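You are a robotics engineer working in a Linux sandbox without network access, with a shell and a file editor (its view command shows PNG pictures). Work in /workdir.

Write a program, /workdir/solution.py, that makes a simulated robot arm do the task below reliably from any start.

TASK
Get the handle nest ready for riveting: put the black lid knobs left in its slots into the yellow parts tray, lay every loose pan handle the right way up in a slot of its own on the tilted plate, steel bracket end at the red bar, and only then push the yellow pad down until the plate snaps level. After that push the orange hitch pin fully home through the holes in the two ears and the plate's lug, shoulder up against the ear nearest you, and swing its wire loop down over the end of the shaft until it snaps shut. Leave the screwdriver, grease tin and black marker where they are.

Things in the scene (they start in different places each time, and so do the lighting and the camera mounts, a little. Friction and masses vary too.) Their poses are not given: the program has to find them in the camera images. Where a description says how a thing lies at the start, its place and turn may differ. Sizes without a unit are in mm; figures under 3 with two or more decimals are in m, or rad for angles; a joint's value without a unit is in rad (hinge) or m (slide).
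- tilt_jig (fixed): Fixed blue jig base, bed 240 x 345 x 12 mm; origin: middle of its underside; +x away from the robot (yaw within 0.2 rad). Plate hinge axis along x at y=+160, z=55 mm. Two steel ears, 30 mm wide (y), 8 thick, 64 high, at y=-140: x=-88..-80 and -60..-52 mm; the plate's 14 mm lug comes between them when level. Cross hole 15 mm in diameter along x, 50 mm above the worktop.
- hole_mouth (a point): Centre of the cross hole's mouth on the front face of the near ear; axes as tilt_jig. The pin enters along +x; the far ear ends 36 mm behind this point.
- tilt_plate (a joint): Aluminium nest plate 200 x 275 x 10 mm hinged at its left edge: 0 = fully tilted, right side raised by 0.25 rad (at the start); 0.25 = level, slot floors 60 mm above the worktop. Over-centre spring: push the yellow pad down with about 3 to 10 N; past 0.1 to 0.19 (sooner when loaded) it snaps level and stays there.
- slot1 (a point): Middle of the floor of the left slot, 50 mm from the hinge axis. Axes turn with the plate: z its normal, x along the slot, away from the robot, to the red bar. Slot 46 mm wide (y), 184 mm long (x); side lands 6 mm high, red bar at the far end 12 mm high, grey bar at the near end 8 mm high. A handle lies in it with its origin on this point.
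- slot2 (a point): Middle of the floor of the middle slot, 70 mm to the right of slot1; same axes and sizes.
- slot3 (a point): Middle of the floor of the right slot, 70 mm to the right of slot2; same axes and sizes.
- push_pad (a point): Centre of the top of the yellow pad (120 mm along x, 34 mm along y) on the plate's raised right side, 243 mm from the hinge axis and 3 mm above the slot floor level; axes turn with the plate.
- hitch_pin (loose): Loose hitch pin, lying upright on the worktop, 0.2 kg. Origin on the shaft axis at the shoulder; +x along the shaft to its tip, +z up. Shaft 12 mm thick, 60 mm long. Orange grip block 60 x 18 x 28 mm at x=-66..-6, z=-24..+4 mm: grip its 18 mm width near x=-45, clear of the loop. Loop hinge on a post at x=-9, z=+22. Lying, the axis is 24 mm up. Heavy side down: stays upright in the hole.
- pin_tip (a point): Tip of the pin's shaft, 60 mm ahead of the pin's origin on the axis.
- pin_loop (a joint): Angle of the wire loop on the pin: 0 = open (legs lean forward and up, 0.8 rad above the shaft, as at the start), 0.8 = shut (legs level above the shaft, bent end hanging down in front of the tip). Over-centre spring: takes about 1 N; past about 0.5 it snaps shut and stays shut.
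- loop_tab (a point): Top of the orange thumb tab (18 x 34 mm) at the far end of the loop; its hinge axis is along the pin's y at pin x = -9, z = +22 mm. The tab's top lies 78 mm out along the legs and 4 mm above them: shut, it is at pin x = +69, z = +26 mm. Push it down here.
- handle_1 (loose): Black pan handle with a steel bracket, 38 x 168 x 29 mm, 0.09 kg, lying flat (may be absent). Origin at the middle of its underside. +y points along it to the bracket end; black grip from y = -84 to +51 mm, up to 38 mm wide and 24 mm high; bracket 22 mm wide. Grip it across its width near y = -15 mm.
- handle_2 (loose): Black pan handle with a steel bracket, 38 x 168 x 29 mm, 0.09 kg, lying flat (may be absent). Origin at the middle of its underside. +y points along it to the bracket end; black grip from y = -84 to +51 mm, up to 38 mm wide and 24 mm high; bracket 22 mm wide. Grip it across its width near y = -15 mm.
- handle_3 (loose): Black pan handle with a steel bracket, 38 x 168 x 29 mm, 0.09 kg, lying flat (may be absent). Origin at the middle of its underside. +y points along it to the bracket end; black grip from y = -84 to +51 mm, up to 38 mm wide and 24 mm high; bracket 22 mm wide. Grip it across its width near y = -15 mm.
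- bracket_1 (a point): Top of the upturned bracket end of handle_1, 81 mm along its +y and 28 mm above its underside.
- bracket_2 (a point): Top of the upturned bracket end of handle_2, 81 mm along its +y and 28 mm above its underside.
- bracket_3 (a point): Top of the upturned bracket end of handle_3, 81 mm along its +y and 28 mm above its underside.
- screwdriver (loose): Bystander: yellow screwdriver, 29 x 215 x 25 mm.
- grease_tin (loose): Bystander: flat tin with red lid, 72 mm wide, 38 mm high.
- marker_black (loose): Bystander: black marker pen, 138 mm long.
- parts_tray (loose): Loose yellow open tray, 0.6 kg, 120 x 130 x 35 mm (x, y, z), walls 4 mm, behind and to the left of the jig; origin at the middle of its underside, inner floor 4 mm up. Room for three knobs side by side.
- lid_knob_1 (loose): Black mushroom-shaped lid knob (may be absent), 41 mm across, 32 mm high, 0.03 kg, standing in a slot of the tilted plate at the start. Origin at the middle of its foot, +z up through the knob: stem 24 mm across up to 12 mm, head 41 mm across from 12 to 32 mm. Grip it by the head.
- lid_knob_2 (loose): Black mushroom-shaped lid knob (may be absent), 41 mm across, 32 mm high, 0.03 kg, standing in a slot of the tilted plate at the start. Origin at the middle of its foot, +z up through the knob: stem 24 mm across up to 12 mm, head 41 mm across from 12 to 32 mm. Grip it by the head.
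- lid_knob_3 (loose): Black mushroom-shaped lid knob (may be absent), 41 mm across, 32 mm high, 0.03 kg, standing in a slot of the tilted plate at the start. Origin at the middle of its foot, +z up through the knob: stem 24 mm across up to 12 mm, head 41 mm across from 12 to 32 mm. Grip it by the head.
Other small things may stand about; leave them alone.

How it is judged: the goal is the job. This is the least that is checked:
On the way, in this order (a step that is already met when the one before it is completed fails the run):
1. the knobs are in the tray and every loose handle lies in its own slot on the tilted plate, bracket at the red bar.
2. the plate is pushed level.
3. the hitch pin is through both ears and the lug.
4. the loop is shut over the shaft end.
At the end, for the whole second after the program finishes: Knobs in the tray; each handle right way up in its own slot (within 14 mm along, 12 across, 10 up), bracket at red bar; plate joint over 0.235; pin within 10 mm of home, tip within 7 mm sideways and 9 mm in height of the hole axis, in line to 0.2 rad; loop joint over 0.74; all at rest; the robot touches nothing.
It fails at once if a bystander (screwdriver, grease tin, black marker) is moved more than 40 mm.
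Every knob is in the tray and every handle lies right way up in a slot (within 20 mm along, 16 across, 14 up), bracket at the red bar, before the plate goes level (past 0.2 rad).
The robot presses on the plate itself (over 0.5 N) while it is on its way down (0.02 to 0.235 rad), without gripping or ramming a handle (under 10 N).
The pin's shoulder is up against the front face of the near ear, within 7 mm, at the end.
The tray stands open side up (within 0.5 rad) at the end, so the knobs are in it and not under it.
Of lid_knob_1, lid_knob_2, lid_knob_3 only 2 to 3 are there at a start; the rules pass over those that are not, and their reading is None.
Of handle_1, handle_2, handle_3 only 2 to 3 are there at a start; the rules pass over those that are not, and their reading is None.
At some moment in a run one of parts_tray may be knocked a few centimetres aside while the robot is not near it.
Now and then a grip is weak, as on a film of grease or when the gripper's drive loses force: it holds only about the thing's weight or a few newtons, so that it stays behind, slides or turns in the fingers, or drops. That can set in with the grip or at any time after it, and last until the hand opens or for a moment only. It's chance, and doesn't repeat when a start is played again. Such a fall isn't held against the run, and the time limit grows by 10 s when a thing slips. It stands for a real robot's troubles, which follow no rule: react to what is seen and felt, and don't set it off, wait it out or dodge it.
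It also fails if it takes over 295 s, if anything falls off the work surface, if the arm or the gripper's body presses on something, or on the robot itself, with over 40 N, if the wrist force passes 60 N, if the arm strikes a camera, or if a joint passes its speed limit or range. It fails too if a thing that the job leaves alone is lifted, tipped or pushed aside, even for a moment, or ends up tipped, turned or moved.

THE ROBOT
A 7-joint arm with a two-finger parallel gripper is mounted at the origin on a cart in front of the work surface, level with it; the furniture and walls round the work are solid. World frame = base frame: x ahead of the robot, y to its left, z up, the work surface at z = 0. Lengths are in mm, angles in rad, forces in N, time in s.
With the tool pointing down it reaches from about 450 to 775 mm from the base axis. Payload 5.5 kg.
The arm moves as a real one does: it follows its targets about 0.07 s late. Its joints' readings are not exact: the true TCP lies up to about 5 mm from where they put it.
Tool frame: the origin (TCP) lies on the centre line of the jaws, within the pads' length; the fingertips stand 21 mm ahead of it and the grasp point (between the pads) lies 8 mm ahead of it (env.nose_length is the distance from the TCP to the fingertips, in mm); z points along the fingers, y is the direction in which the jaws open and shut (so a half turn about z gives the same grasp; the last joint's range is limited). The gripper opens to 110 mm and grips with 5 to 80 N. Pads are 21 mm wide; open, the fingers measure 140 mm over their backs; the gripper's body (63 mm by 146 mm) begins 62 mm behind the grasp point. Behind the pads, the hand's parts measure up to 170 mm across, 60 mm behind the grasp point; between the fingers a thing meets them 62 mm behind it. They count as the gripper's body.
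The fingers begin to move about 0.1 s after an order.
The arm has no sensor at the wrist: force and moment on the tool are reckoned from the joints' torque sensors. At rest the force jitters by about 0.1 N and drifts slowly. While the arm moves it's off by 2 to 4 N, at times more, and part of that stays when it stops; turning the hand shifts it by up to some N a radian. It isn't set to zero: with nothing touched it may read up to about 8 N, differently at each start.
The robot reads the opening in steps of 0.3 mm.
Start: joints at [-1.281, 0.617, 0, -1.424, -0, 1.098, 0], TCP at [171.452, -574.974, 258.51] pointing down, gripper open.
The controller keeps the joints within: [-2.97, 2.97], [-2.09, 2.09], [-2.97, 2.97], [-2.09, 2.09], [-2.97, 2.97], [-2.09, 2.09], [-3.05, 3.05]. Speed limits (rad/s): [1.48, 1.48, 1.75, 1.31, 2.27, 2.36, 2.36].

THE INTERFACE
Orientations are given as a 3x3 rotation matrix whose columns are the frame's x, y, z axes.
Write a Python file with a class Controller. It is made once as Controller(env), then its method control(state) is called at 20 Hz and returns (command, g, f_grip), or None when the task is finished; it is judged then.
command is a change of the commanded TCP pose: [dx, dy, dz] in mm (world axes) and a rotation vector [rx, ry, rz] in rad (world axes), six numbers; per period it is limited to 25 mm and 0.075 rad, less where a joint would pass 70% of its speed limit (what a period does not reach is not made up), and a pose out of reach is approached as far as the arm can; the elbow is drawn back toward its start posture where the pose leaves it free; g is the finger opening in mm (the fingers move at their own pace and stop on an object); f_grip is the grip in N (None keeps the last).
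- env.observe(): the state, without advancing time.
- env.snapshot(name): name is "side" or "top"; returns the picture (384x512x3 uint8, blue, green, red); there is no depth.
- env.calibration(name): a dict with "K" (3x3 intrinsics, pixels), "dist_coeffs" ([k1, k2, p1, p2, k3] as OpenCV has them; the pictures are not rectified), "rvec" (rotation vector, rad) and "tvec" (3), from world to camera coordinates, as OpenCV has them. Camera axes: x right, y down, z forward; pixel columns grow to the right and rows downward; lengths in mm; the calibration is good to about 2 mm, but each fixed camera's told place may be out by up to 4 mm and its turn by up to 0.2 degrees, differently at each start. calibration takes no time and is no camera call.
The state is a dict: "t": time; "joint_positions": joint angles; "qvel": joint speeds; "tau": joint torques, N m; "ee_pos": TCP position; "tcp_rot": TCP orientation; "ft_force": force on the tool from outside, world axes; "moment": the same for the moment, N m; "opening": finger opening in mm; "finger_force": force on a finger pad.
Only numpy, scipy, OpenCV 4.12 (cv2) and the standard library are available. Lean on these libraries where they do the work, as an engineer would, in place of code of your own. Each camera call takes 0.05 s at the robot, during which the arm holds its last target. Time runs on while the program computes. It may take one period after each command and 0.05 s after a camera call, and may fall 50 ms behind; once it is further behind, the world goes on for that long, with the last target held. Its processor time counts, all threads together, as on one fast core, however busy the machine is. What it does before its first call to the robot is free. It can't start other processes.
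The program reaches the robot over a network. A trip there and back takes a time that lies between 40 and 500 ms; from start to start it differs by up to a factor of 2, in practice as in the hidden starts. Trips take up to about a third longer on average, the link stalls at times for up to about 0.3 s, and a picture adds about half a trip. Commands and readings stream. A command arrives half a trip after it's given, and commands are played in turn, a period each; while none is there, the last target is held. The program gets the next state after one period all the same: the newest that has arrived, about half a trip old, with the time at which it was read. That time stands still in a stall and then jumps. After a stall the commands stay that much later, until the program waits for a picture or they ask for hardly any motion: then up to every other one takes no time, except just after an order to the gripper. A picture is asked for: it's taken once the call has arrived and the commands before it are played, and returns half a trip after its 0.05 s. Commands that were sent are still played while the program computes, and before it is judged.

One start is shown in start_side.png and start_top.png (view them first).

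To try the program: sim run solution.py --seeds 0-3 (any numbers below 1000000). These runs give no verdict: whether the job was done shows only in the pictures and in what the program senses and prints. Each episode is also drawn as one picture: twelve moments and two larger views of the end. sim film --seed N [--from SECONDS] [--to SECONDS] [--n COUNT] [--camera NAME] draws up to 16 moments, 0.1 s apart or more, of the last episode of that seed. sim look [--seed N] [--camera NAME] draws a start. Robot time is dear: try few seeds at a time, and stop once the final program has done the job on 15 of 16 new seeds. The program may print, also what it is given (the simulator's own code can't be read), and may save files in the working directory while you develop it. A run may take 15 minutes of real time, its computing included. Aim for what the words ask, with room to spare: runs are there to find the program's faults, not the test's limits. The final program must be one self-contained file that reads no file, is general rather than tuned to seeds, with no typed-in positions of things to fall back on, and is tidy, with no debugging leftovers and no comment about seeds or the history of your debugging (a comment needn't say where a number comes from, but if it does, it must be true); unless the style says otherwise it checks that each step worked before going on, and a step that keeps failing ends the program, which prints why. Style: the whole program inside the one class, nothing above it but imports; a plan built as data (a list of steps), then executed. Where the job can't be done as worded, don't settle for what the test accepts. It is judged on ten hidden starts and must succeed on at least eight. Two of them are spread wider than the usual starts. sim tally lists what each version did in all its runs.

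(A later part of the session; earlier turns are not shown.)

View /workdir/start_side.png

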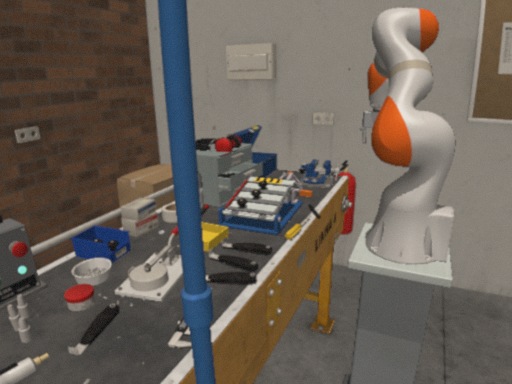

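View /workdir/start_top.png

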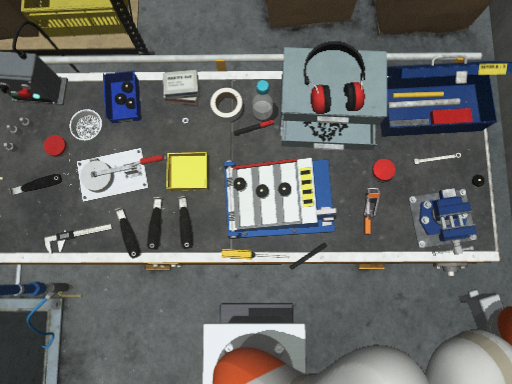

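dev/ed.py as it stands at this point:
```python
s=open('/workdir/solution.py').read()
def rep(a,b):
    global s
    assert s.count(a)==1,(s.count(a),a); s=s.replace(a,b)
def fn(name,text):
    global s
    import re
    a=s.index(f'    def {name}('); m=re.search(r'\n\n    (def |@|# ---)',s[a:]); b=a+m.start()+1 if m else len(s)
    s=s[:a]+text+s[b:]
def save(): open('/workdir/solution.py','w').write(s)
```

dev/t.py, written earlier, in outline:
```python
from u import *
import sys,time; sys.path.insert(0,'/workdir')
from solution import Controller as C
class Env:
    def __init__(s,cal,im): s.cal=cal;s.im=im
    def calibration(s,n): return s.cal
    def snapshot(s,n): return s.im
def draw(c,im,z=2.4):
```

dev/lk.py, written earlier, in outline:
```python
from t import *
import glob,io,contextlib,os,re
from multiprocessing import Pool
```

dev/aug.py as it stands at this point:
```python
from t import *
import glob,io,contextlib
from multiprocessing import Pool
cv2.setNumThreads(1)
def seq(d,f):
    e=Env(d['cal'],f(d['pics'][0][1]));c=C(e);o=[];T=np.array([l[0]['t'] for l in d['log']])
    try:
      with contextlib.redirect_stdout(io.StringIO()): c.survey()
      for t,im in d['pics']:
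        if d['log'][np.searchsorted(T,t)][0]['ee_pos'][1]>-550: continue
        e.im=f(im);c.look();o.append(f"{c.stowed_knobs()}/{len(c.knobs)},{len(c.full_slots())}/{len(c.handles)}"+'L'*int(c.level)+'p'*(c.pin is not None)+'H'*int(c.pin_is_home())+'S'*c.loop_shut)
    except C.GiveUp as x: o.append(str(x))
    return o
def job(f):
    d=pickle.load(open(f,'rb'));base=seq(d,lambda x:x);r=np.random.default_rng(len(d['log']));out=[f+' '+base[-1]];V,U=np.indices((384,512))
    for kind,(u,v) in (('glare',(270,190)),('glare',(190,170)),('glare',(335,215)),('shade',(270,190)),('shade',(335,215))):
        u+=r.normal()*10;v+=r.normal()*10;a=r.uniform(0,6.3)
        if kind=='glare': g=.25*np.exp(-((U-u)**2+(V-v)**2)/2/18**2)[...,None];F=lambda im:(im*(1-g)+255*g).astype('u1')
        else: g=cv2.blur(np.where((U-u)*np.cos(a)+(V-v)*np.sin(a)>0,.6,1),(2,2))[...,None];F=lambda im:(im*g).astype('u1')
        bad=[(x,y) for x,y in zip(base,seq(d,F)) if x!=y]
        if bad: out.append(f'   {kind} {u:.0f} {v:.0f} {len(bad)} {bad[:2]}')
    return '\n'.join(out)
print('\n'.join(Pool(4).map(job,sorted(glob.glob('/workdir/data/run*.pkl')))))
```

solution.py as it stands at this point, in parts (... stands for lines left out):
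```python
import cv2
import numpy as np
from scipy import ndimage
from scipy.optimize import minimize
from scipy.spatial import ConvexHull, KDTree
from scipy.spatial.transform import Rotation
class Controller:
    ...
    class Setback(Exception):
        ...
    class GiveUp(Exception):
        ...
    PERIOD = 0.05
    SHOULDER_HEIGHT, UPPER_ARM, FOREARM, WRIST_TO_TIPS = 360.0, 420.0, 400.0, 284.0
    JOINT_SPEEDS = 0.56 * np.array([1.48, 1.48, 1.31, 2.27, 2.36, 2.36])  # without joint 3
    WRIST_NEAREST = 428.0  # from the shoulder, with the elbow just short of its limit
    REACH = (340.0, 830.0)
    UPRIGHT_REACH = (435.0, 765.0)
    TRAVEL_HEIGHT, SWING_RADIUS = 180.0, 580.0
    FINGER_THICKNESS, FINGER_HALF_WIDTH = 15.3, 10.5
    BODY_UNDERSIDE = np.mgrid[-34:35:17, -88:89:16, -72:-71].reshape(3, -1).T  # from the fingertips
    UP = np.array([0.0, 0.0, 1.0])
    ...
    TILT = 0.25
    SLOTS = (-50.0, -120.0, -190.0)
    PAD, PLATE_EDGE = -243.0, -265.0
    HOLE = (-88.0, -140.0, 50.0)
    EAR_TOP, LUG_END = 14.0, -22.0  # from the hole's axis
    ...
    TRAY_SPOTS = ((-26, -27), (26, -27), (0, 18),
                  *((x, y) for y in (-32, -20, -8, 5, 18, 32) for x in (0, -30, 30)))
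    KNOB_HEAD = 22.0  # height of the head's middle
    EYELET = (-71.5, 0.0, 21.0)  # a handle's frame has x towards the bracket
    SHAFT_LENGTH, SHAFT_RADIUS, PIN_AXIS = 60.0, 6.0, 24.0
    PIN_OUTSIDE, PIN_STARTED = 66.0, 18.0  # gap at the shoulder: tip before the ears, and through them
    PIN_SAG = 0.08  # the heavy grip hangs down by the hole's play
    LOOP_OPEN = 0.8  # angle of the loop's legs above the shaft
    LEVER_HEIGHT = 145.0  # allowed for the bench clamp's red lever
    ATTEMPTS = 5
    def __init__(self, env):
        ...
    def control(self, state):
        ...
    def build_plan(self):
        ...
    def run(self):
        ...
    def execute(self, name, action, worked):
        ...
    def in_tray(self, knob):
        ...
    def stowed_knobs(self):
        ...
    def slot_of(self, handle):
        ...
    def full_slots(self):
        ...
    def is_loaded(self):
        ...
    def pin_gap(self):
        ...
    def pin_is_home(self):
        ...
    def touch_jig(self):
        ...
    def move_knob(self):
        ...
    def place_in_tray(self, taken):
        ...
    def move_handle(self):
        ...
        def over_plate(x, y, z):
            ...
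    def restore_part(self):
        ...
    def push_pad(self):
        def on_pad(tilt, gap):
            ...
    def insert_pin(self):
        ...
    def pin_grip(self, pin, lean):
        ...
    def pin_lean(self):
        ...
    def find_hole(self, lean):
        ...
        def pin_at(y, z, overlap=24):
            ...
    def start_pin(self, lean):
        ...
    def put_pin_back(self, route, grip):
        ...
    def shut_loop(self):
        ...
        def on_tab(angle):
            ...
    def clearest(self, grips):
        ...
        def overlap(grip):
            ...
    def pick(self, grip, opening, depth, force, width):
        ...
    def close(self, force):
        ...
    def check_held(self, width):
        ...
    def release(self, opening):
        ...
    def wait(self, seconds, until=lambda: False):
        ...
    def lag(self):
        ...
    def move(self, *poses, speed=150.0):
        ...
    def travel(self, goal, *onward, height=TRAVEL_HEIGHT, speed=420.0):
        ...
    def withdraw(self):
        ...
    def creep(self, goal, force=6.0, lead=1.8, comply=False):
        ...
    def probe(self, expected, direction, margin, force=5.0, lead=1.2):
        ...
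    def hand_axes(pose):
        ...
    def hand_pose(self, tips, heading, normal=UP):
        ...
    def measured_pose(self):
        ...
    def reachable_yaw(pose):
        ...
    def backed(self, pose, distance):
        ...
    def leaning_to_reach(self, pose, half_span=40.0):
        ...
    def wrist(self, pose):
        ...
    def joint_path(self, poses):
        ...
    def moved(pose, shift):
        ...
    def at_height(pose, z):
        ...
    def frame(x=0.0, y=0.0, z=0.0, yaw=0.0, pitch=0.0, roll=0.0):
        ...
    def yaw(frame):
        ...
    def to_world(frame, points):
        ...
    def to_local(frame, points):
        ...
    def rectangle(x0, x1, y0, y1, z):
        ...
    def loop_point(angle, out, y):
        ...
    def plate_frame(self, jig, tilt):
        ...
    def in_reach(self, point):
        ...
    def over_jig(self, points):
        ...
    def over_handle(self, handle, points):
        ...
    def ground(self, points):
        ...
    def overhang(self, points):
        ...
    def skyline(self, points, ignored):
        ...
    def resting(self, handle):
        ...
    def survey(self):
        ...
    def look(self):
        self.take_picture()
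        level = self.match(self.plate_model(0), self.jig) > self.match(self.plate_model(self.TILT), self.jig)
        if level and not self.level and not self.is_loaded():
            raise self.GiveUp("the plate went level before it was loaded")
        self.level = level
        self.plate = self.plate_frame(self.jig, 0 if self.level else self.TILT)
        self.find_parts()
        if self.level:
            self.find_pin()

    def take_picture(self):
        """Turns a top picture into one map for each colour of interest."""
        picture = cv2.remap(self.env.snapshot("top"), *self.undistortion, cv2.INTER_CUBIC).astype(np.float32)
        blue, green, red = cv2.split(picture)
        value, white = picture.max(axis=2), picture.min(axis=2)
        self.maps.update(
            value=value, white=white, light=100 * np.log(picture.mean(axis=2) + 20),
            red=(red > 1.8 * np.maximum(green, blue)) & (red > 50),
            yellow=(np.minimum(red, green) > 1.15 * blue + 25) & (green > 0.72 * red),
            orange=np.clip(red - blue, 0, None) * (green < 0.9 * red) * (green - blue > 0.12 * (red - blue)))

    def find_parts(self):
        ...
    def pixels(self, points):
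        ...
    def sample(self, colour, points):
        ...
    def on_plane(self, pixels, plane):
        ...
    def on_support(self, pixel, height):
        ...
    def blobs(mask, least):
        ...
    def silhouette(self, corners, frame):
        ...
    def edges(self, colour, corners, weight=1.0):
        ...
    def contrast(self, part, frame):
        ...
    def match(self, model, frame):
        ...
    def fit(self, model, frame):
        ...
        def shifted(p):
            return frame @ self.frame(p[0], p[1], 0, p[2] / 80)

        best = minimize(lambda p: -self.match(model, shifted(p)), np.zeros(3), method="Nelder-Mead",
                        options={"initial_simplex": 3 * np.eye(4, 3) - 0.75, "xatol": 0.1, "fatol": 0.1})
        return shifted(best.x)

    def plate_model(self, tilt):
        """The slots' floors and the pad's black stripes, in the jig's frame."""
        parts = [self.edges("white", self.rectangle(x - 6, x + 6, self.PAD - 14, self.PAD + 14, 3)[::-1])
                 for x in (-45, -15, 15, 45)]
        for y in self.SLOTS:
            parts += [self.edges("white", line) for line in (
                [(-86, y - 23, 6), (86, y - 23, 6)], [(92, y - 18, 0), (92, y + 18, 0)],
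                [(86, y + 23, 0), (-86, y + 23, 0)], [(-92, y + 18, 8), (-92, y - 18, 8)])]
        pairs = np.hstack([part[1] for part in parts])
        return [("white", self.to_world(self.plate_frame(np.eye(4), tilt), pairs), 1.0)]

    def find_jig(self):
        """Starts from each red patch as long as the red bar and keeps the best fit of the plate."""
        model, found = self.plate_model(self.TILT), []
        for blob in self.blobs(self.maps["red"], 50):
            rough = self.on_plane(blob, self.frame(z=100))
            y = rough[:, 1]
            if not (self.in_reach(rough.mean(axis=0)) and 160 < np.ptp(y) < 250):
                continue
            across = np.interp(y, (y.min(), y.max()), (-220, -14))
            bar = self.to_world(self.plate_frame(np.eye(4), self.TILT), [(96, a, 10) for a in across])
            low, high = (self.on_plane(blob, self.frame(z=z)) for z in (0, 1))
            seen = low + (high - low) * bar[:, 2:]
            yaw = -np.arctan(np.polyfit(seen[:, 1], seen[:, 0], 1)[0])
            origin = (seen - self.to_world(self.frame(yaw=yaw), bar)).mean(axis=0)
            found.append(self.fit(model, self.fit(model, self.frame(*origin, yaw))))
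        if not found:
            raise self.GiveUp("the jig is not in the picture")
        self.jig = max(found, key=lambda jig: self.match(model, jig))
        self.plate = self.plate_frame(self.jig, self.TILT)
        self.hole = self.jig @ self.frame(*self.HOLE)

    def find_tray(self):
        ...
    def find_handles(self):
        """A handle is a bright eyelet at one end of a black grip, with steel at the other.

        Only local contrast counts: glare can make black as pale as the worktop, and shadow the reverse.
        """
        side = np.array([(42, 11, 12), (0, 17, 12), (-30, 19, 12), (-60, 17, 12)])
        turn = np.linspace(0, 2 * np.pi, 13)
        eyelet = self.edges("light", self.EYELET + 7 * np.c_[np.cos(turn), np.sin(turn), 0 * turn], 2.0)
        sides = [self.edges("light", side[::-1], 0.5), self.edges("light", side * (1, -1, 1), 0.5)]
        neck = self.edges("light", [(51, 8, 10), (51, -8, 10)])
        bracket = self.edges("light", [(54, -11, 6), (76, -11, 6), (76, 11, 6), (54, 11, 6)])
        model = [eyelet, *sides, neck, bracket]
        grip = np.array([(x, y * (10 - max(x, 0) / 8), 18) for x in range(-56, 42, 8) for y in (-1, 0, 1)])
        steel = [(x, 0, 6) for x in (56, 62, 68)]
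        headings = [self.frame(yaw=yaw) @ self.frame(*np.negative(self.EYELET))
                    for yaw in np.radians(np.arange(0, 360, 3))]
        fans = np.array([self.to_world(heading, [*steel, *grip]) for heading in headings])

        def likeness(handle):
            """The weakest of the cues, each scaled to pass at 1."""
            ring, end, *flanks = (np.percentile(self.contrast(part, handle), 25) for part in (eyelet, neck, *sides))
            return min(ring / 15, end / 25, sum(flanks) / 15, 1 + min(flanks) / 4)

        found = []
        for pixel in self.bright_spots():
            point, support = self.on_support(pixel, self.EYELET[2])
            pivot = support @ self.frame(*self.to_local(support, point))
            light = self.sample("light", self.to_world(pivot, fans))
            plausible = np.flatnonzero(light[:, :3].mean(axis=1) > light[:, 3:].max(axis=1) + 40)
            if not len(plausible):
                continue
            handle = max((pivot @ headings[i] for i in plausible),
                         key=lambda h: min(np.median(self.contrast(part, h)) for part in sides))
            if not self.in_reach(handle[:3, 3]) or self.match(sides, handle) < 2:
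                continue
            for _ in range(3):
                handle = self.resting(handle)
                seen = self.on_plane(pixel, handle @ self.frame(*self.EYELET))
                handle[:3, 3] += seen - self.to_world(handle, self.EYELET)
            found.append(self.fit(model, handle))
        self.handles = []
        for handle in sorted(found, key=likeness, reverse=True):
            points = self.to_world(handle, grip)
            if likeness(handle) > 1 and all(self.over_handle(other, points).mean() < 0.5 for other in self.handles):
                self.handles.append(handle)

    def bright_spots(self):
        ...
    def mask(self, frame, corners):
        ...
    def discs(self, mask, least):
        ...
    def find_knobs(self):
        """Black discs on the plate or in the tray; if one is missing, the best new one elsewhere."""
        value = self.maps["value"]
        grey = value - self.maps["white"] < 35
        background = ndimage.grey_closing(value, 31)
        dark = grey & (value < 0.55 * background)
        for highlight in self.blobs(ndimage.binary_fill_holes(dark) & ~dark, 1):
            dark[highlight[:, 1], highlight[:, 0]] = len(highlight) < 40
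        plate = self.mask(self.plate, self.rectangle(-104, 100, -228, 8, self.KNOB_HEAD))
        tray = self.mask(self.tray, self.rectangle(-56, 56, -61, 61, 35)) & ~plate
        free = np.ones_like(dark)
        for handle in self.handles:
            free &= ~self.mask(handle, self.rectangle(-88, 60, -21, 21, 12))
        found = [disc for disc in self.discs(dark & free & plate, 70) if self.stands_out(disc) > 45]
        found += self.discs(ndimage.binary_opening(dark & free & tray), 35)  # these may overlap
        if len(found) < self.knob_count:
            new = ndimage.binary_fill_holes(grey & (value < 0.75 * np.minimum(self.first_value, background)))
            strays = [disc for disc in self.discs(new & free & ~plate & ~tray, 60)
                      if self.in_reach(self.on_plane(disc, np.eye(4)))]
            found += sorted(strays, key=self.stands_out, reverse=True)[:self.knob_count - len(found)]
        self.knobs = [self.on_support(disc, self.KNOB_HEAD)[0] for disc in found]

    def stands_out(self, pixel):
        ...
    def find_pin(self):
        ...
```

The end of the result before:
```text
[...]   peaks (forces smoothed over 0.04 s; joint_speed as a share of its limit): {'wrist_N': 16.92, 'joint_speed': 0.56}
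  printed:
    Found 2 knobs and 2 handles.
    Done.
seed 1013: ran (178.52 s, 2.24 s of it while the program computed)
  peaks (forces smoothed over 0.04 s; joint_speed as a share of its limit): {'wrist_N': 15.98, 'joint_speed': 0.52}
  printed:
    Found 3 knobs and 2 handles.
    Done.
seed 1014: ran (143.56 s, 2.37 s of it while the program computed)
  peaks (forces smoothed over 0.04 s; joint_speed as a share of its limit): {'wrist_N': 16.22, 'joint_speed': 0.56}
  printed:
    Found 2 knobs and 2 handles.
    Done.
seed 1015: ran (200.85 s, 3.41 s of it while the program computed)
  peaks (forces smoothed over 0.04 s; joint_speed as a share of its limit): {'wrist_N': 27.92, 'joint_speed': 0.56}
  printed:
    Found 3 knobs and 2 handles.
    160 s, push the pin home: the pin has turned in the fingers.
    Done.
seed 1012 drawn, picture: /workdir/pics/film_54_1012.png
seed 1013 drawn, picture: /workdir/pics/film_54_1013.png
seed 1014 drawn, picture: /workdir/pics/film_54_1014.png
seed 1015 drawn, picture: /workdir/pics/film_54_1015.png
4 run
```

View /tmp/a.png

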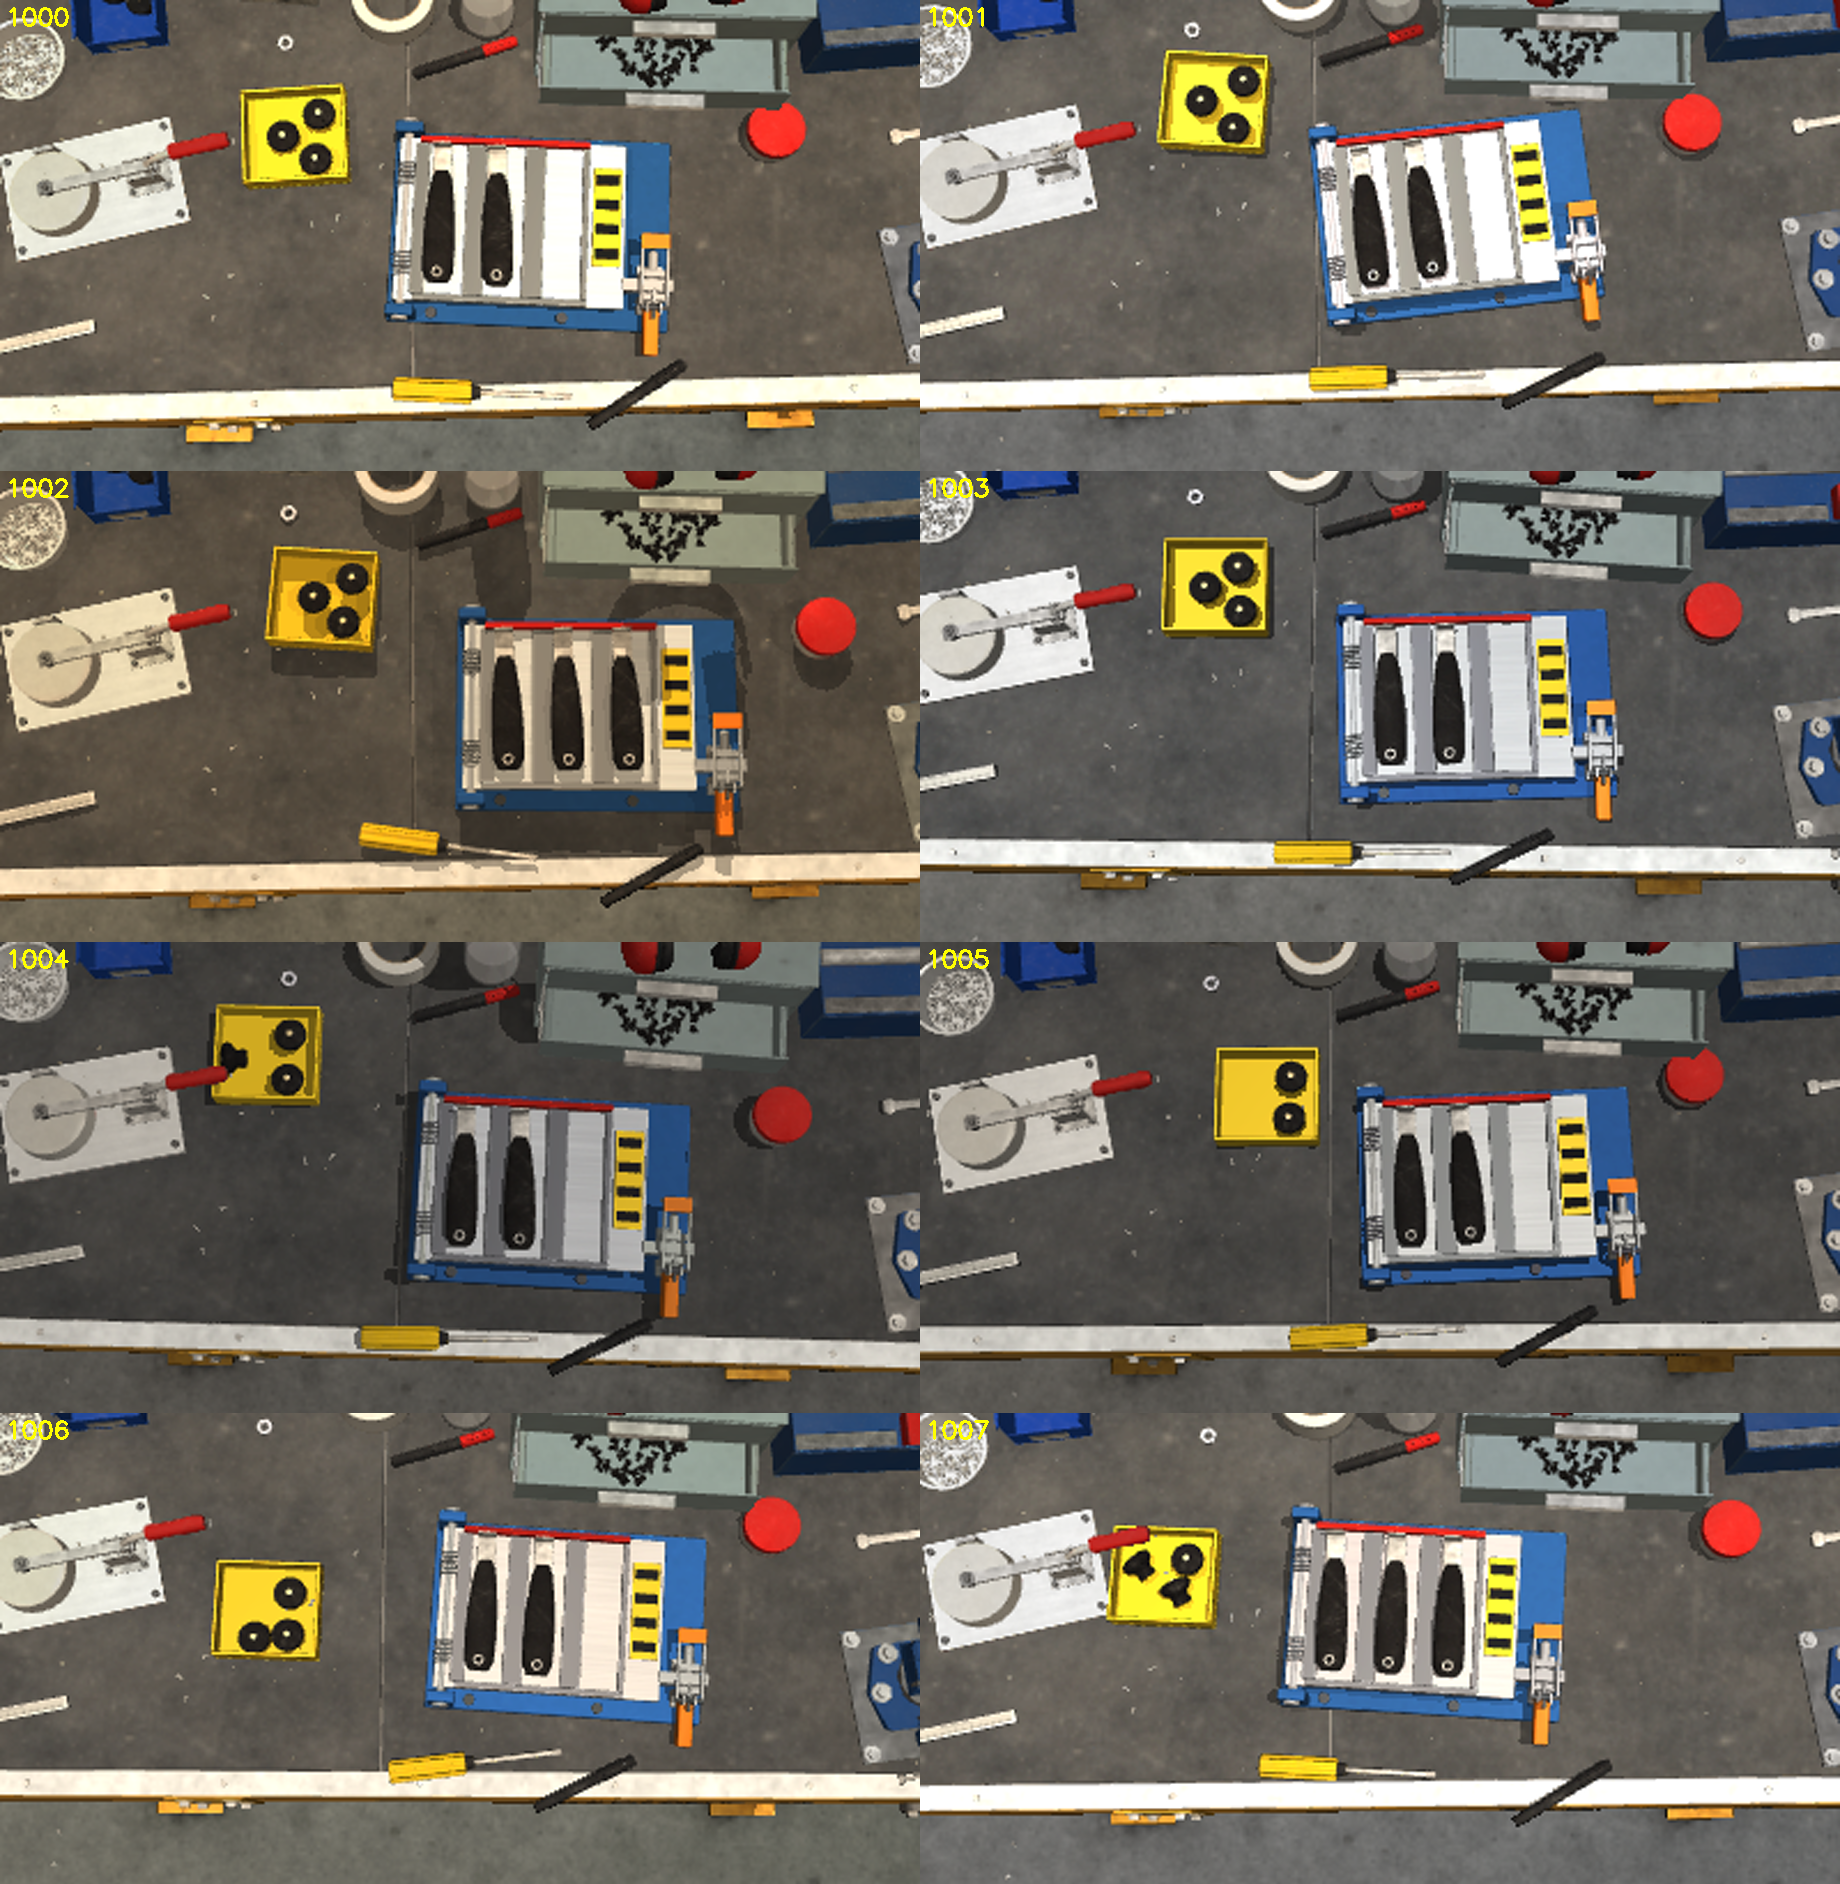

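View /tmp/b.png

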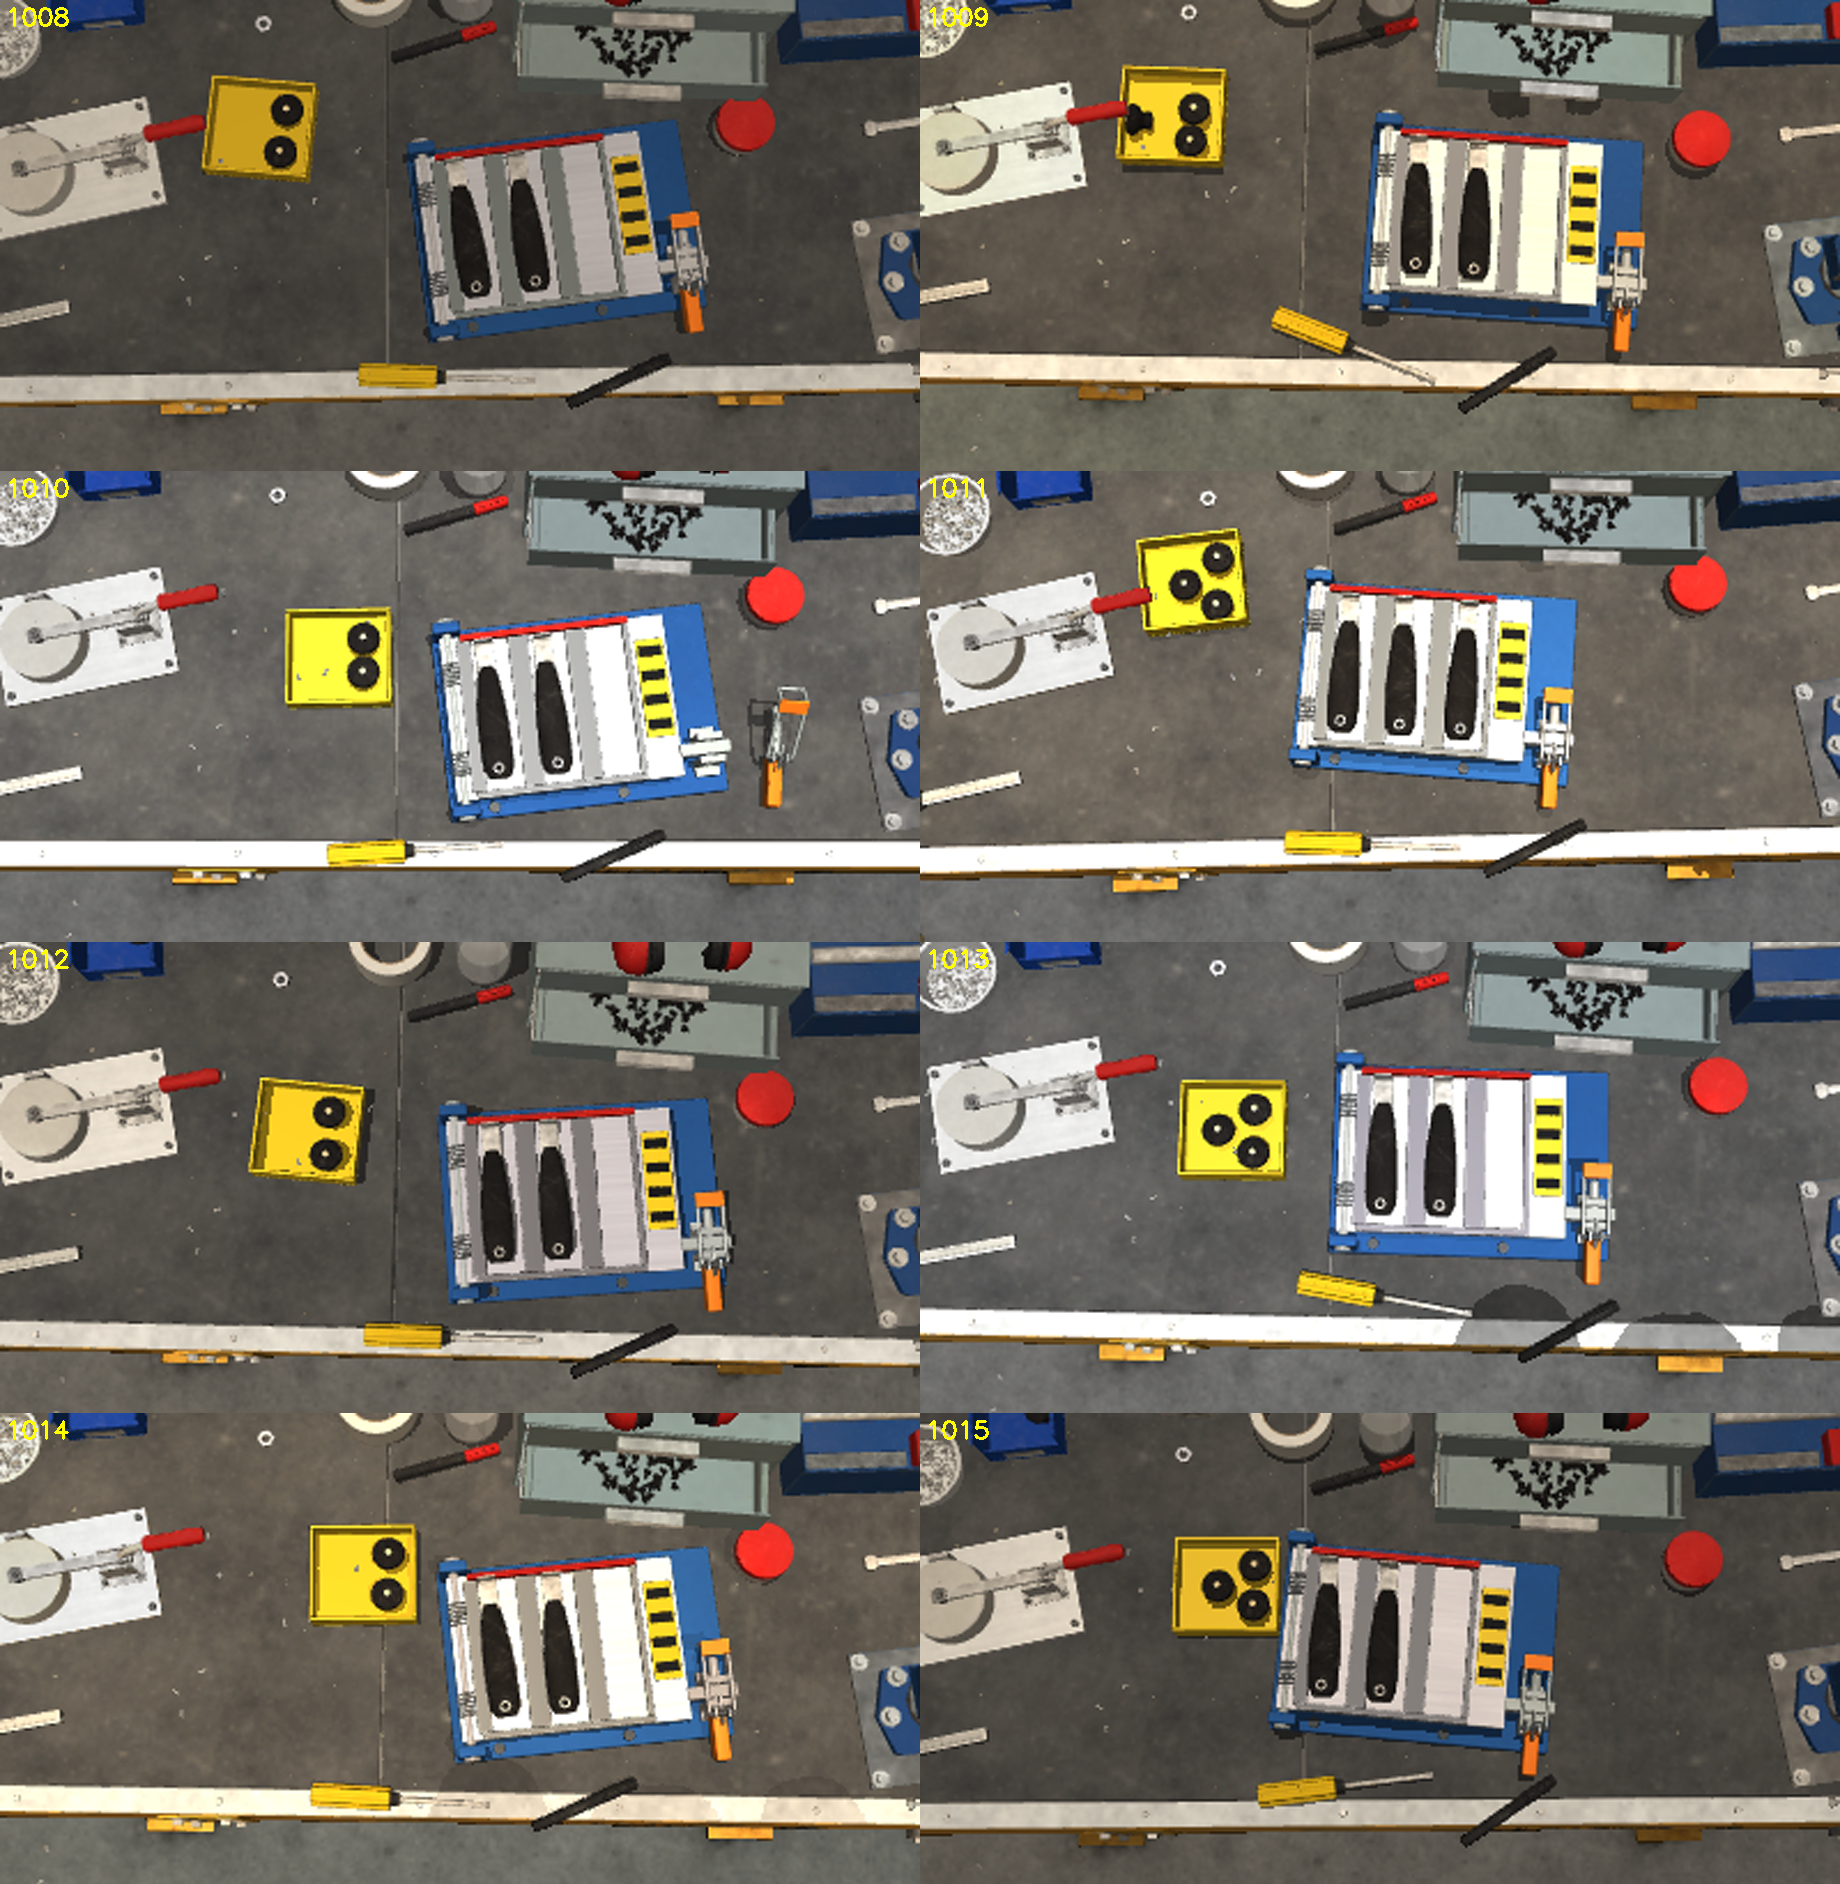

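```bash
cd /workdir/dev; cp ../solution.py v2.py; python3 - <<'E'
from ed import *
rep('''        level = self.match(self.plate_model(0), self.jig) > self.match(self.plate_model(self.TILT), self.jig)
''','''        level = self.red_bar_seen(0) > self.red_bar_seen(self.TILT)
''')
rep('''    def take_picture(self''','''    def red_bar_seen(self, tilt):
        """How red it is where the bar's right end would be at this tilt of the plate."""
        bar = self.to_world(self.plate_frame(self.jig, tilt), [(96, y, 10) for y in range(-205, -150, 3)])
        return np.mean(self.sample("redness", bar))

    def take_picture(self''')
rep('''            red=(red > 1.8''','''            redness=red - np.maximum(green, blue),
            red=(red > 1.8''')
rep('def plate_model(self, tilt)','def plate_model(self)');rep('self.plate_model(self.TILT)','self.plate_model()')
rep('self.plate_frame(np.eye(4), tilt), pairs','self.plate_frame(np.eye(4), self.TILT), pairs')
rep('"""The slots\' floors and the pad\'s black stripes, in','"""The tilted plate\'s slot floors and the pad\'s black stripes, in')
rep('''        found += self.discs(ndimage.binary_opening(dark & free & tray), 35)  # these may overlap
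''','''        # In the tray a knob may be partly hidden, by another or by the red lever.
        stowed = ndimage.binary_opening(dark & free & tray, np.ones((2, 2)))
        stowed |= ndimage.binary_dilation(stowed, iterations=3) & ndimage.binary_dilation(self.maps["red"]) & tray
        found += self.discs(stowed, 35) if self.knob_count else []
''')
rep('''        found += self.discs(stowed, 35) if self.knob_count else []
''','''        found += list(self.discs(stowed, 35))[:self.knob_count]
''')
save()
E
cat > lv.py <<'E'
from t import *
from v2 import Controller as O
import glob,io,contextlib
for f in sorted(glob.glob('/workdir/data/run*.pkl')):
    d=pickle.load(open(f,'rb'));e=Env(d['cal'],d['pics'][0][1]);c=C(e);T=np.array([l[0]['t'] for l in d['log']]);r={}
    with contextlib.redirect_stdout(io.StringIO()): c.survey()
    ks=[]
    for t,im in d['pics']:
        if d['log'][np.searchsorted(T,t)][0]['ee_pos'][1]>-550: continue
        e.im=im;c.look();ks.append(len(c.knobs));r[bool(c.level)]=[round(float(x)) for x in (c.match(O.plate_model(c,0),c.jig),c.match(O.plate_model(c,.25),c.jig),c.red_bar_seen(0),c.red_bar_seen(.25))]
    n=[]
    for k in list(c.knobs):
        u,v=c.pixels(k).round().astype(int);m=np.zeros((384,512),'f4');m[v-3:v+4,u-9:u+7]=1;m=cv2.GaussianBlur(m,(0,0),.6)[...,None]
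        e.im=(im*(1-m)+m*[40,40,180]).astype('u1');c.look();n.append(int(c.stowed_knobs()))
    print(r,c.knob_count,set(ks),n)
E
python3 lv.py; OMP_NUM_THREADS=1 python3 aug.py | grep -v '^/work'; OMP_NUM_THREADS=1 python3 lk.py | cut -d' ' -f1-4 | diff - <(cut -d' ' -f1-4 lk.txt) && echo same
```

```text
{False: [5, 37, -4, 120], True: [14, -3, 134, 0]} 3 {3} [3, 3, 3]
{False: [17, 60, -4, 150], True: [42, 19, 157, 0]} 3 {3} [3, 3, 3]
{False: [5, 27, 1, 143], True: [13, 5, 153, -3]} 2 {2} [2, 2]
{False: [4, 46, 0, 176], True: [38, -3, 162, 2]} 3 {3} [3, 3, 3]
{False: [9, 44, -1, 96], True: [40, 13, 101, 0]} 2 {2} [2, 2]
{False: [-6, 35, 8, 154], True: [25, -8, 146, -5]} 2 {2} [1, 1]
{False: [14, 57, 2, 126]} 2 {2} [1, 1]
{False: [10, 44, 0, 155], True: [18, 4, 167, -1]} 2 {2} [2, 2]
{False: [9, 47, -4, 143], True: [30, 17, 146, 3]} 3 {3} [3, 3, 3]
{False: [16, 49, -6, 170]} 3 {3} [3, 2, 3]
{False: [31, 52, -3, 129], True: [41, 28, 133, 0]} 3 {3} [3, 3, 3]
{False: [14, 28, -2, 155], True: [21, 10, 150, -19]} 2 {2} [2, 2]
{False: [6, 58, 0, 139], True: [50, 3, 138, 0]} 2 {2} [2, 2]
{False: [16, 34, 1, 156], True: [14, 9, 143, 1]} 2 {2} [2, 2]
{False: [11, 54, -6, 176], True: [31, 11, 170, 1]} 3 {3} [3, 3, 3]
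{False: [9, 36, -1, 126], True: [29, 15, 136, -7]} 2 {2} [2, 2]
   glare 290 179 2 [('3/3,2/2', '2/4,1/1'), ('3/3,2/2Lp', 'the plate went level before it was loaded')]
same
```

```bash
cd /workdir/dev; sed -i 's/max(axis=1) + 40)/max(axis=1) + 25)/; s/binary_dilation(stowed, iterations=3)/binary_dilation(stowed, iterations=4)/; s/self.discs(stowed, 35)/self.discs(stowed, 30)/' ../solution.py; python3 lv.py | cut -d'}' -f2- | tr '\n' ';'; OMP_NUM_THREADS=1 python3 aug.py | grep -B1 '^  '; OMP_NUM_THREADS=1 python3 lk.py > lk2.txt; cut -d' ' -f1-4 lk2.txt | diff - <(cut -d' ' -f1-4 lk.txt) && echo same; grep '\[\[' lk2.txt; python3 t.py | tail -1; awk 'length>120' ../solution.py
```

```text
 3 {3} [3, 3, 3]; 3 {3} [3, 3, 3]; 2 {2} [2, 2]; 3 {3} [3, 3, 3]; 2 {2} [2, 2]; 2 {2} [1, 2]; 2 {2} [1, 1]; 2 {2} [2, 2]; 3 {3} [3, 3, 3]; 3 {3} [3, 3, 3]; 3 {3} [3, 3, 3]; 2 {2} [2, 2]; 2 {2} [2, 2]; 2 {2} [2, 2]; 3 {3} [3, 3, 3]; 2 {2} [2, 2];/workdir/data/run34200.pkl 3/3,2/2LpHS
   glare 290 179 2 [('3/3,2/2', '2/4,1/1'), ('3/3,2/2Lp', 'the plate went level before it was loaded')]
same
47 3 3 True [  51. -192.] [4.4, 4.0, 3.8, 0.8, -0.0] [150, 135, 135] [[12, 38, 13, 2], [57, 106, 33, 24], [81, 100, 36, 33], [74, 109, 31, 35]]
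77 2 3 True [  -4. -145.] [4.7, 4.1, 3.5, 0.6, 0.2] [132, 122] [[26, 56, 8, 2], [75, 88, 53, 42], [61, 108, 49, 47], [76, 118, 55, 33]]
83 2 3 True [  52. -134.] [4.4, 4.1, 3.5, 0.7, 0.5] [141, 119] [[15, 13, 26, -2], [30, 65, 5, 6], [73, 103, 45, 35], [77, 88, 51, 33], [65, 121, 53, 33]]
11 [ 534.87 -174.16] -0.107 False (array([ 470.1 , -414.69,   24.  ]), False, np.float64(0.0)) 0.47831754599999954 0.4923585149999994
```

```bash
cd /workdir/dev; cat > g.py <<'E'
from lk import *
d=pickle.load(open('../data/run34200.pkl','rb'));V,U=np.indices((384,512))
for a in(0,.15,.25,.35):
  g=a*np.exp(-((U-290)**2+(V-179)**2)/2/18**2)[...,None];F=lambda im:(im*(1-g)+255*g).astype('u1')
  e=Env(d['cal'],F(d['pics'][0][1]));c=D(e);c.survey();e.im=F(d['pics'][-4][1]);c.look();print(a,c.dbg,c.cues)
  if a==0:H=min(c.handles,key=lambda h:h[1,3])
  print(c.sample('value',c.to_world(H,[(x,0,15) for x in range(-72,72,8)])).round())
E
python3 g.py
```

```text
Found 3 knobs and 2 handles.
0 [4.5, 1.8, -0.0, -0.1, -0.1] [[91, 44, 73, 93], [84, 113, 92, 122]]
[ 68.  77.  24.  26.  28.  28.  31.  35.  36.  39.  44.  43.  47.  49.  51.  52. 190. 188.]
Found 3 knobs and 2 handles.
0.15 [4.0, 1.2, -0.0, -0.1, -0.1] [[80, 30, 47, 68], [81, 101, 84, 104]]
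[ 73.  83.  36.  40.  44.  47.  53.  59.  63.  67.  73.  73.  77.  78.  79.  78. 197. 195.]
Found 3 knobs and 2 handles.
0.25 [3.7, 1.0, -0.0, -0.1, -0.1] [[75, 24, 36, 54], [79, 93, 79, 94]]
[ 77.  89.  44.  49.  56.  60.  67.  76.  81.  86.  93.  93.  97.  98.  97.  96. 203. 199.]
Found 3 knobs and 2 handles.
0.35 [3.4, 0.7, -0.0, -0.1, -0.1] [[69, 18, 27, 44], [76, 84, 74, 88]]
[ 81.  94.  51.  59.  67.  73.  82.  92.  99. 105. 112. 113. 117. 117. 116. 114. 208. 204.]
```

```bash
cd /workdir/dev; sed -i 's/\[(51, 8, 10), (51, -8, 10)\]/[(51, 5, 10), (51, -5, 10)]/' ../solution.py; python3 g.py | grep '^0'; OMP_NUM_THREADS=1 python3 aug.py | grep -B1 '^  '; OMP_NUM_THREADS=1 python3 lk.py > lk2.txt; grep '\[\[' lk2.txt; cut -d' ' -f1-4 lk2.txt | diff - <(cut -d' ' -f1-4 lk.txt) && cd .. && md5sum solution.py && sim run solution.py --seeds 1010,2000,2001,2002,2003
```

```text
0 [4.8, 1.6, 0.0, -0.1, -0.1] [[91, 40, 73, 93], [84, 120, 92, 122]]
0.15 [4.0, 1.1, 0.0, -0.1, -0.1] [[80, 27, 47, 68], [81, 101, 84, 104]]
0.25 [3.7, 0.8, 0.0, -0.1, -0.1] [[75, 21, 36, 54], [79, 93, 79, 94]]
0.35 [3.3, 0.6, 0.0, -0.1, -0.1] [[69, 16, 27, 44], [77, 84, 74, 88]]
/workdir/data/run34200.pkl 3/3,2/2LpHS
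   glare 290 179 3 [('3/3,1/2', '2/4,0/1'), ('3/3,2/2', '2/4,1/1')]
12 3 3 True [  16. -150.] [5.2, 4.7, 4.3, 0.7, -0.1] [142, 133, 131] [[16, 37, 18, -1], [84, 108, 43, 34], [81, 129, 54, 47], [83, 140, 51, 20]]
24 3 2 True [  13. -100.] [2.4, 1.7, -0.1, -0.1, -0.1] [106, 89, 88] [[40, 119, 30, 7], [25, 114, 29, 15]]
47 3 3 True [  51. -192.] [4.4, 4.1, 3.7, 0.9, 0.1] [150, 135, 135] [[14, 34, 13, 2], [58, 106, 32, 23], [81, 104, 36, 33], [74, 123, 31, 35]]
77 2 3 True [  -4. -145.] [5.0, 4.1, 3.6, 0.7, 0.7] [132, 122] [[20, 52, 7, 4], [25, 54, 10, 0], [75, 91, 53, 42], [62, 115, 49, 47], [76, 143, 55, 34]]
83 2 3 True [  52. -134.] [4.5, 4.4, 3.6, 0.8, 0.6] [141, 119] [[15, 20, 26, -2], [31, 82, 5, 6], [75, 110, 46, 35], [78, 89, 51, 34], [67, 145, 53, 32]]
bd9b790b91f3712461f5d5774a1ac303  solution.py
seed 1010: ran (151.67 s, 2.55 s of it while the program computed)
  peaks (forces smoothed over 0.04 s; joint_speed as a share of its limit): {'wrist_N': 16.87, 'joint_speed': 0.56}
  printed:
    Found 2 knobs and 2 handles.
    Done.
seed 2000: ran (165.38 s, 3.54 s of it while the program computed)
  peaks (forces smoothed over 0.04 s; joint_speed as a share of its limit): {'wrist_N': 16.46, 'joint_speed': 0.56}
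  printed:
    Found 3 knobs and 2 handles.
    Done.
seed 2001: ran (172.02 s, 3.15 s of it while the program computed)
  peaks (forces smoothed over 0.04 s; joint_speed as a share of its limit): {'wrist_N': 19.73, 'joint_speed': 0.56}
  printed:
    Found 2 knobs and 3 handles.
    Done.
seed 2002: ran (200.92 s, 5.68 s of it while the program computed)
  peaks (forces smoothed over 0.04 s; joint_speed as a share of its limit): {'wrist_N': 15.44, 'joint_speed': 0.56}
  printed:
    Found 3 knobs and 3 handles.
    Done.
seed 2003: ran (147.77 s, 2.71 s of it while the program computed)
  peaks (forces smoothed over 0.04 s; joint_speed as a share of its limit): {'wrist_N': 16.37, 'joint_speed': 0.56}
  printed:
    Found 2 knobs and 2 handles.
    Done.
seed 1010 drawn, picture: /workdir/pics/film_59_1010.png
seed 2000 drawn, picture: /workdir/pics/film_59_2000.png
seed 2001 drawn, picture: /workdir/pics/film_59_2001.png
seed 2002 drawn, picture: /workdir/pics/film_59_2002.png
seed 2003 drawn, picture: /workdir/pics/film_59_2003.png
5 run
```

```bash
cd /workdir/dev; python3 - <<'E'
from ed import *
rep('[(51, 5, 10), (51, -5, 10)]','[(51, 8, 10), (51, -8, 10)]')
rep('''            ring, end, *flanks = (np.percentile(self.contrast(part, handle), 25) for part in (eyelet, neck, *sides))
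            return min(ring / 15, end / 25,''','''            ring, *flanks = (np.percentile(self.contrast(part, handle), 25) for part in (eyelet, *sides))
            end = np.median(self.contrast(("light", [steel, grip[-3:]], 1.0), handle))
            return min(ring / 17, end / 30,''')
save()
E
python3 g.py | grep '^0'; OMP_NUM_THREADS=1 python3 aug.py | grep -B1 '^  '; OMP_NUM_THREADS=1 python3 lk.py > lk2.txt; grep '\[\[' lk2.txt|cut -c1-70; cut -d' ' -f1-4 lk2.txt | diff - <(cut -d' ' -f1-4 lk.txt) && echo same
```

```text
0 [5.0, 3.7, -0.0, -0.1, -0.1] [[91, 44, 73, 93], [84, 113, 92, 122]]
0.15 [4.8, 2.7, -0.0, -0.1, -0.1] [[80, 30, 47, 68], [81, 101, 84, 104]]
0.25 [4.7, 2.2, -0.0, -0.1, -0.1] [[75, 24, 36, 54], [79, 93, 79, 94]]
0.35 [4.5, 1.7, -0.0, -0.1, -0.1] [[69, 18, 27, 44], [76, 84, 74, 88]]
/workdir/data/run7569.pkl 2/2,2/2LpH
   shade 274 204 7 [('0/2,0/2', '0/2,0/3'), ('0/2,0/2', '0/2,0/3')]
7 3 3 True [  60. -144.] [4.6, 4.5, 4.3, 0.7, -0.1] [141, 134, 156] [[
12 3 3 True [  16. -150.] [4.8, 4.7, 4.1, 1.2, 0.8] [142, 133, 131] [[
14 3 2 True [ -17. -101.] [5.0, 2.9, 0.9, -0.0, 0.0] [151, 142, 148] [
18 3 4 True [  99. -104.] [4.1, 4.0, 2.6, 1.4, 0.5] [101, 99, 98] [[34
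24 3 2 True [  13. -100.] [2.4, 1.6, 0.6, -0.1, -0.1] [106, 89, 88] [[
28 2 3 True [ -44. -176.] [3.2, 3.1, 3.0, 0.8, 0.1] [100, 94] [[13, 2,
47 3 3 True [  51. -192.] [4.6, 4.4, 3.4, 0.7, 0.1] [150, 135, 135] [[
65 2 2 True [  78. -171.] [5.3, 3.9, 0.6, -0.0, -0.1] [135, 127] [[13,
77 2 3 True [  -4. -145.] [4.5, 4.4, 3.6, 0.6, 0.2] [132, 122] [[26, 5
83 2 3 True [  52. -134.] [4.5, 4.3, 3.9, 0.7, 0.6] [141, 119] [[15, 1
98 3 2 True [  31. -156.] [4.3, 1.8, 0.6, 0.2, -0.1] [126, 120, 123] [
14c14
< 18 3 4 True
---
> 18 3 3 True
```

```bash
cd /workdir/dev; grep '^1[28] ' lk2.txt; python3 - <<'E'
from ed import *
rep('''            ring, *flanks = (np.percentile(self.contrast(part, handle), 25) for part in (eyelet, *sides))
''','''            ring, step, *flanks = (np.percentile(self.contrast(part, handle), 25) for part in (eyelet, neck, *sides))
''')
rep('ring / 17, end / 30,','ring / 17, step / 15, end / 40,')
save()
E
python3 g.py | grep '^0'; OMP_NUM_THREADS=1 python3 aug.py | grep -B1 '^  '; OMP_NUM_THREADS=1 python3 lk.py > lk2.txt; grep '\[\[' lk2.txt; cut -d' ' -f1-4 lk2.txt | diff - <(cut -d' ' -f1-4 lk.txt) && echo same
```

```text
12 3 3 True [  16. -150.] [4.8, 4.7, 4.1, 1.2, 0.8] [142, 133, 131] [[20, -24, 19, 1], [15, 12, 16, -1], [84, 103, 43, 34], [81, 105, 54, 47], [83, 109, 51, 19]]
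18 3 4 True [  99. -104.] [4.1, 4.0, 2.6, 1.4, 0.5] [101, 99, 98] [[34, 4, 2, 59], [67, 103, 36, 32], [44, 99, 40, 31], [69, 87, 40, 31]]
0 [4.4, 2.8, -0.0, -0.1, -0.1] [[91, 44, 73, 93], [84, 113, 92, 122]]
0.15 [3.9, 2.0, -0.0, -0.1, -0.1] [[80, 30, 47, 68], [81, 101, 84, 104]]
0.25 [3.6, 1.6, -0.0, -0.1, -0.1] [[75, 24, 36, 54], [79, 93, 79, 94]]
0.35 [3.3, 1.2, -0.0, -0.1, -0.1] [[69, 18, 27, 44], [76, 84, 74, 88]]
12 3 3 True [  16. -150.] [3.7, 3.6, 3.0, 0.8, -0.2] [142, 133, 131] [[15, 12, 16, -1], [84, 103, 43, 34], [81, 105, 54, 47], [83, 109, 51, 19]]
24 3 2 True [  13. -100.] [2.4, 1.6, -0.1, -0.1, -0.1] [106, 89, 88] [[40, 98, 30, 7], [27, 106, 29, 15]]
47 3 3 True [  51. -192.] [4.3, 3.9, 3.2, 0.7, -0.0] [150, 135, 135] [[12, 38, 13, 2], [57, 106, 33, 24], [81, 100, 36, 33], [74, 109, 31, 35]]
77 2 3 True [  -4. -145.] [4.2, 3.7, 3.5, 0.6, 0.2] [132, 122] [[26, 56, 8, 2], [75, 88, 53, 42], [61, 108, 49, 47], [76, 118, 55, 33]]
83 2 3 True [  52. -134.] [3.9, 3.6, 3.4, 0.7, 0.6] [141, 119] [[15, 13, 26, -2], [30, 65, 5, 6], [73, 103, 45, 35], [77, 88, 51, 33], [65, 121, 53, 33]]
same
```

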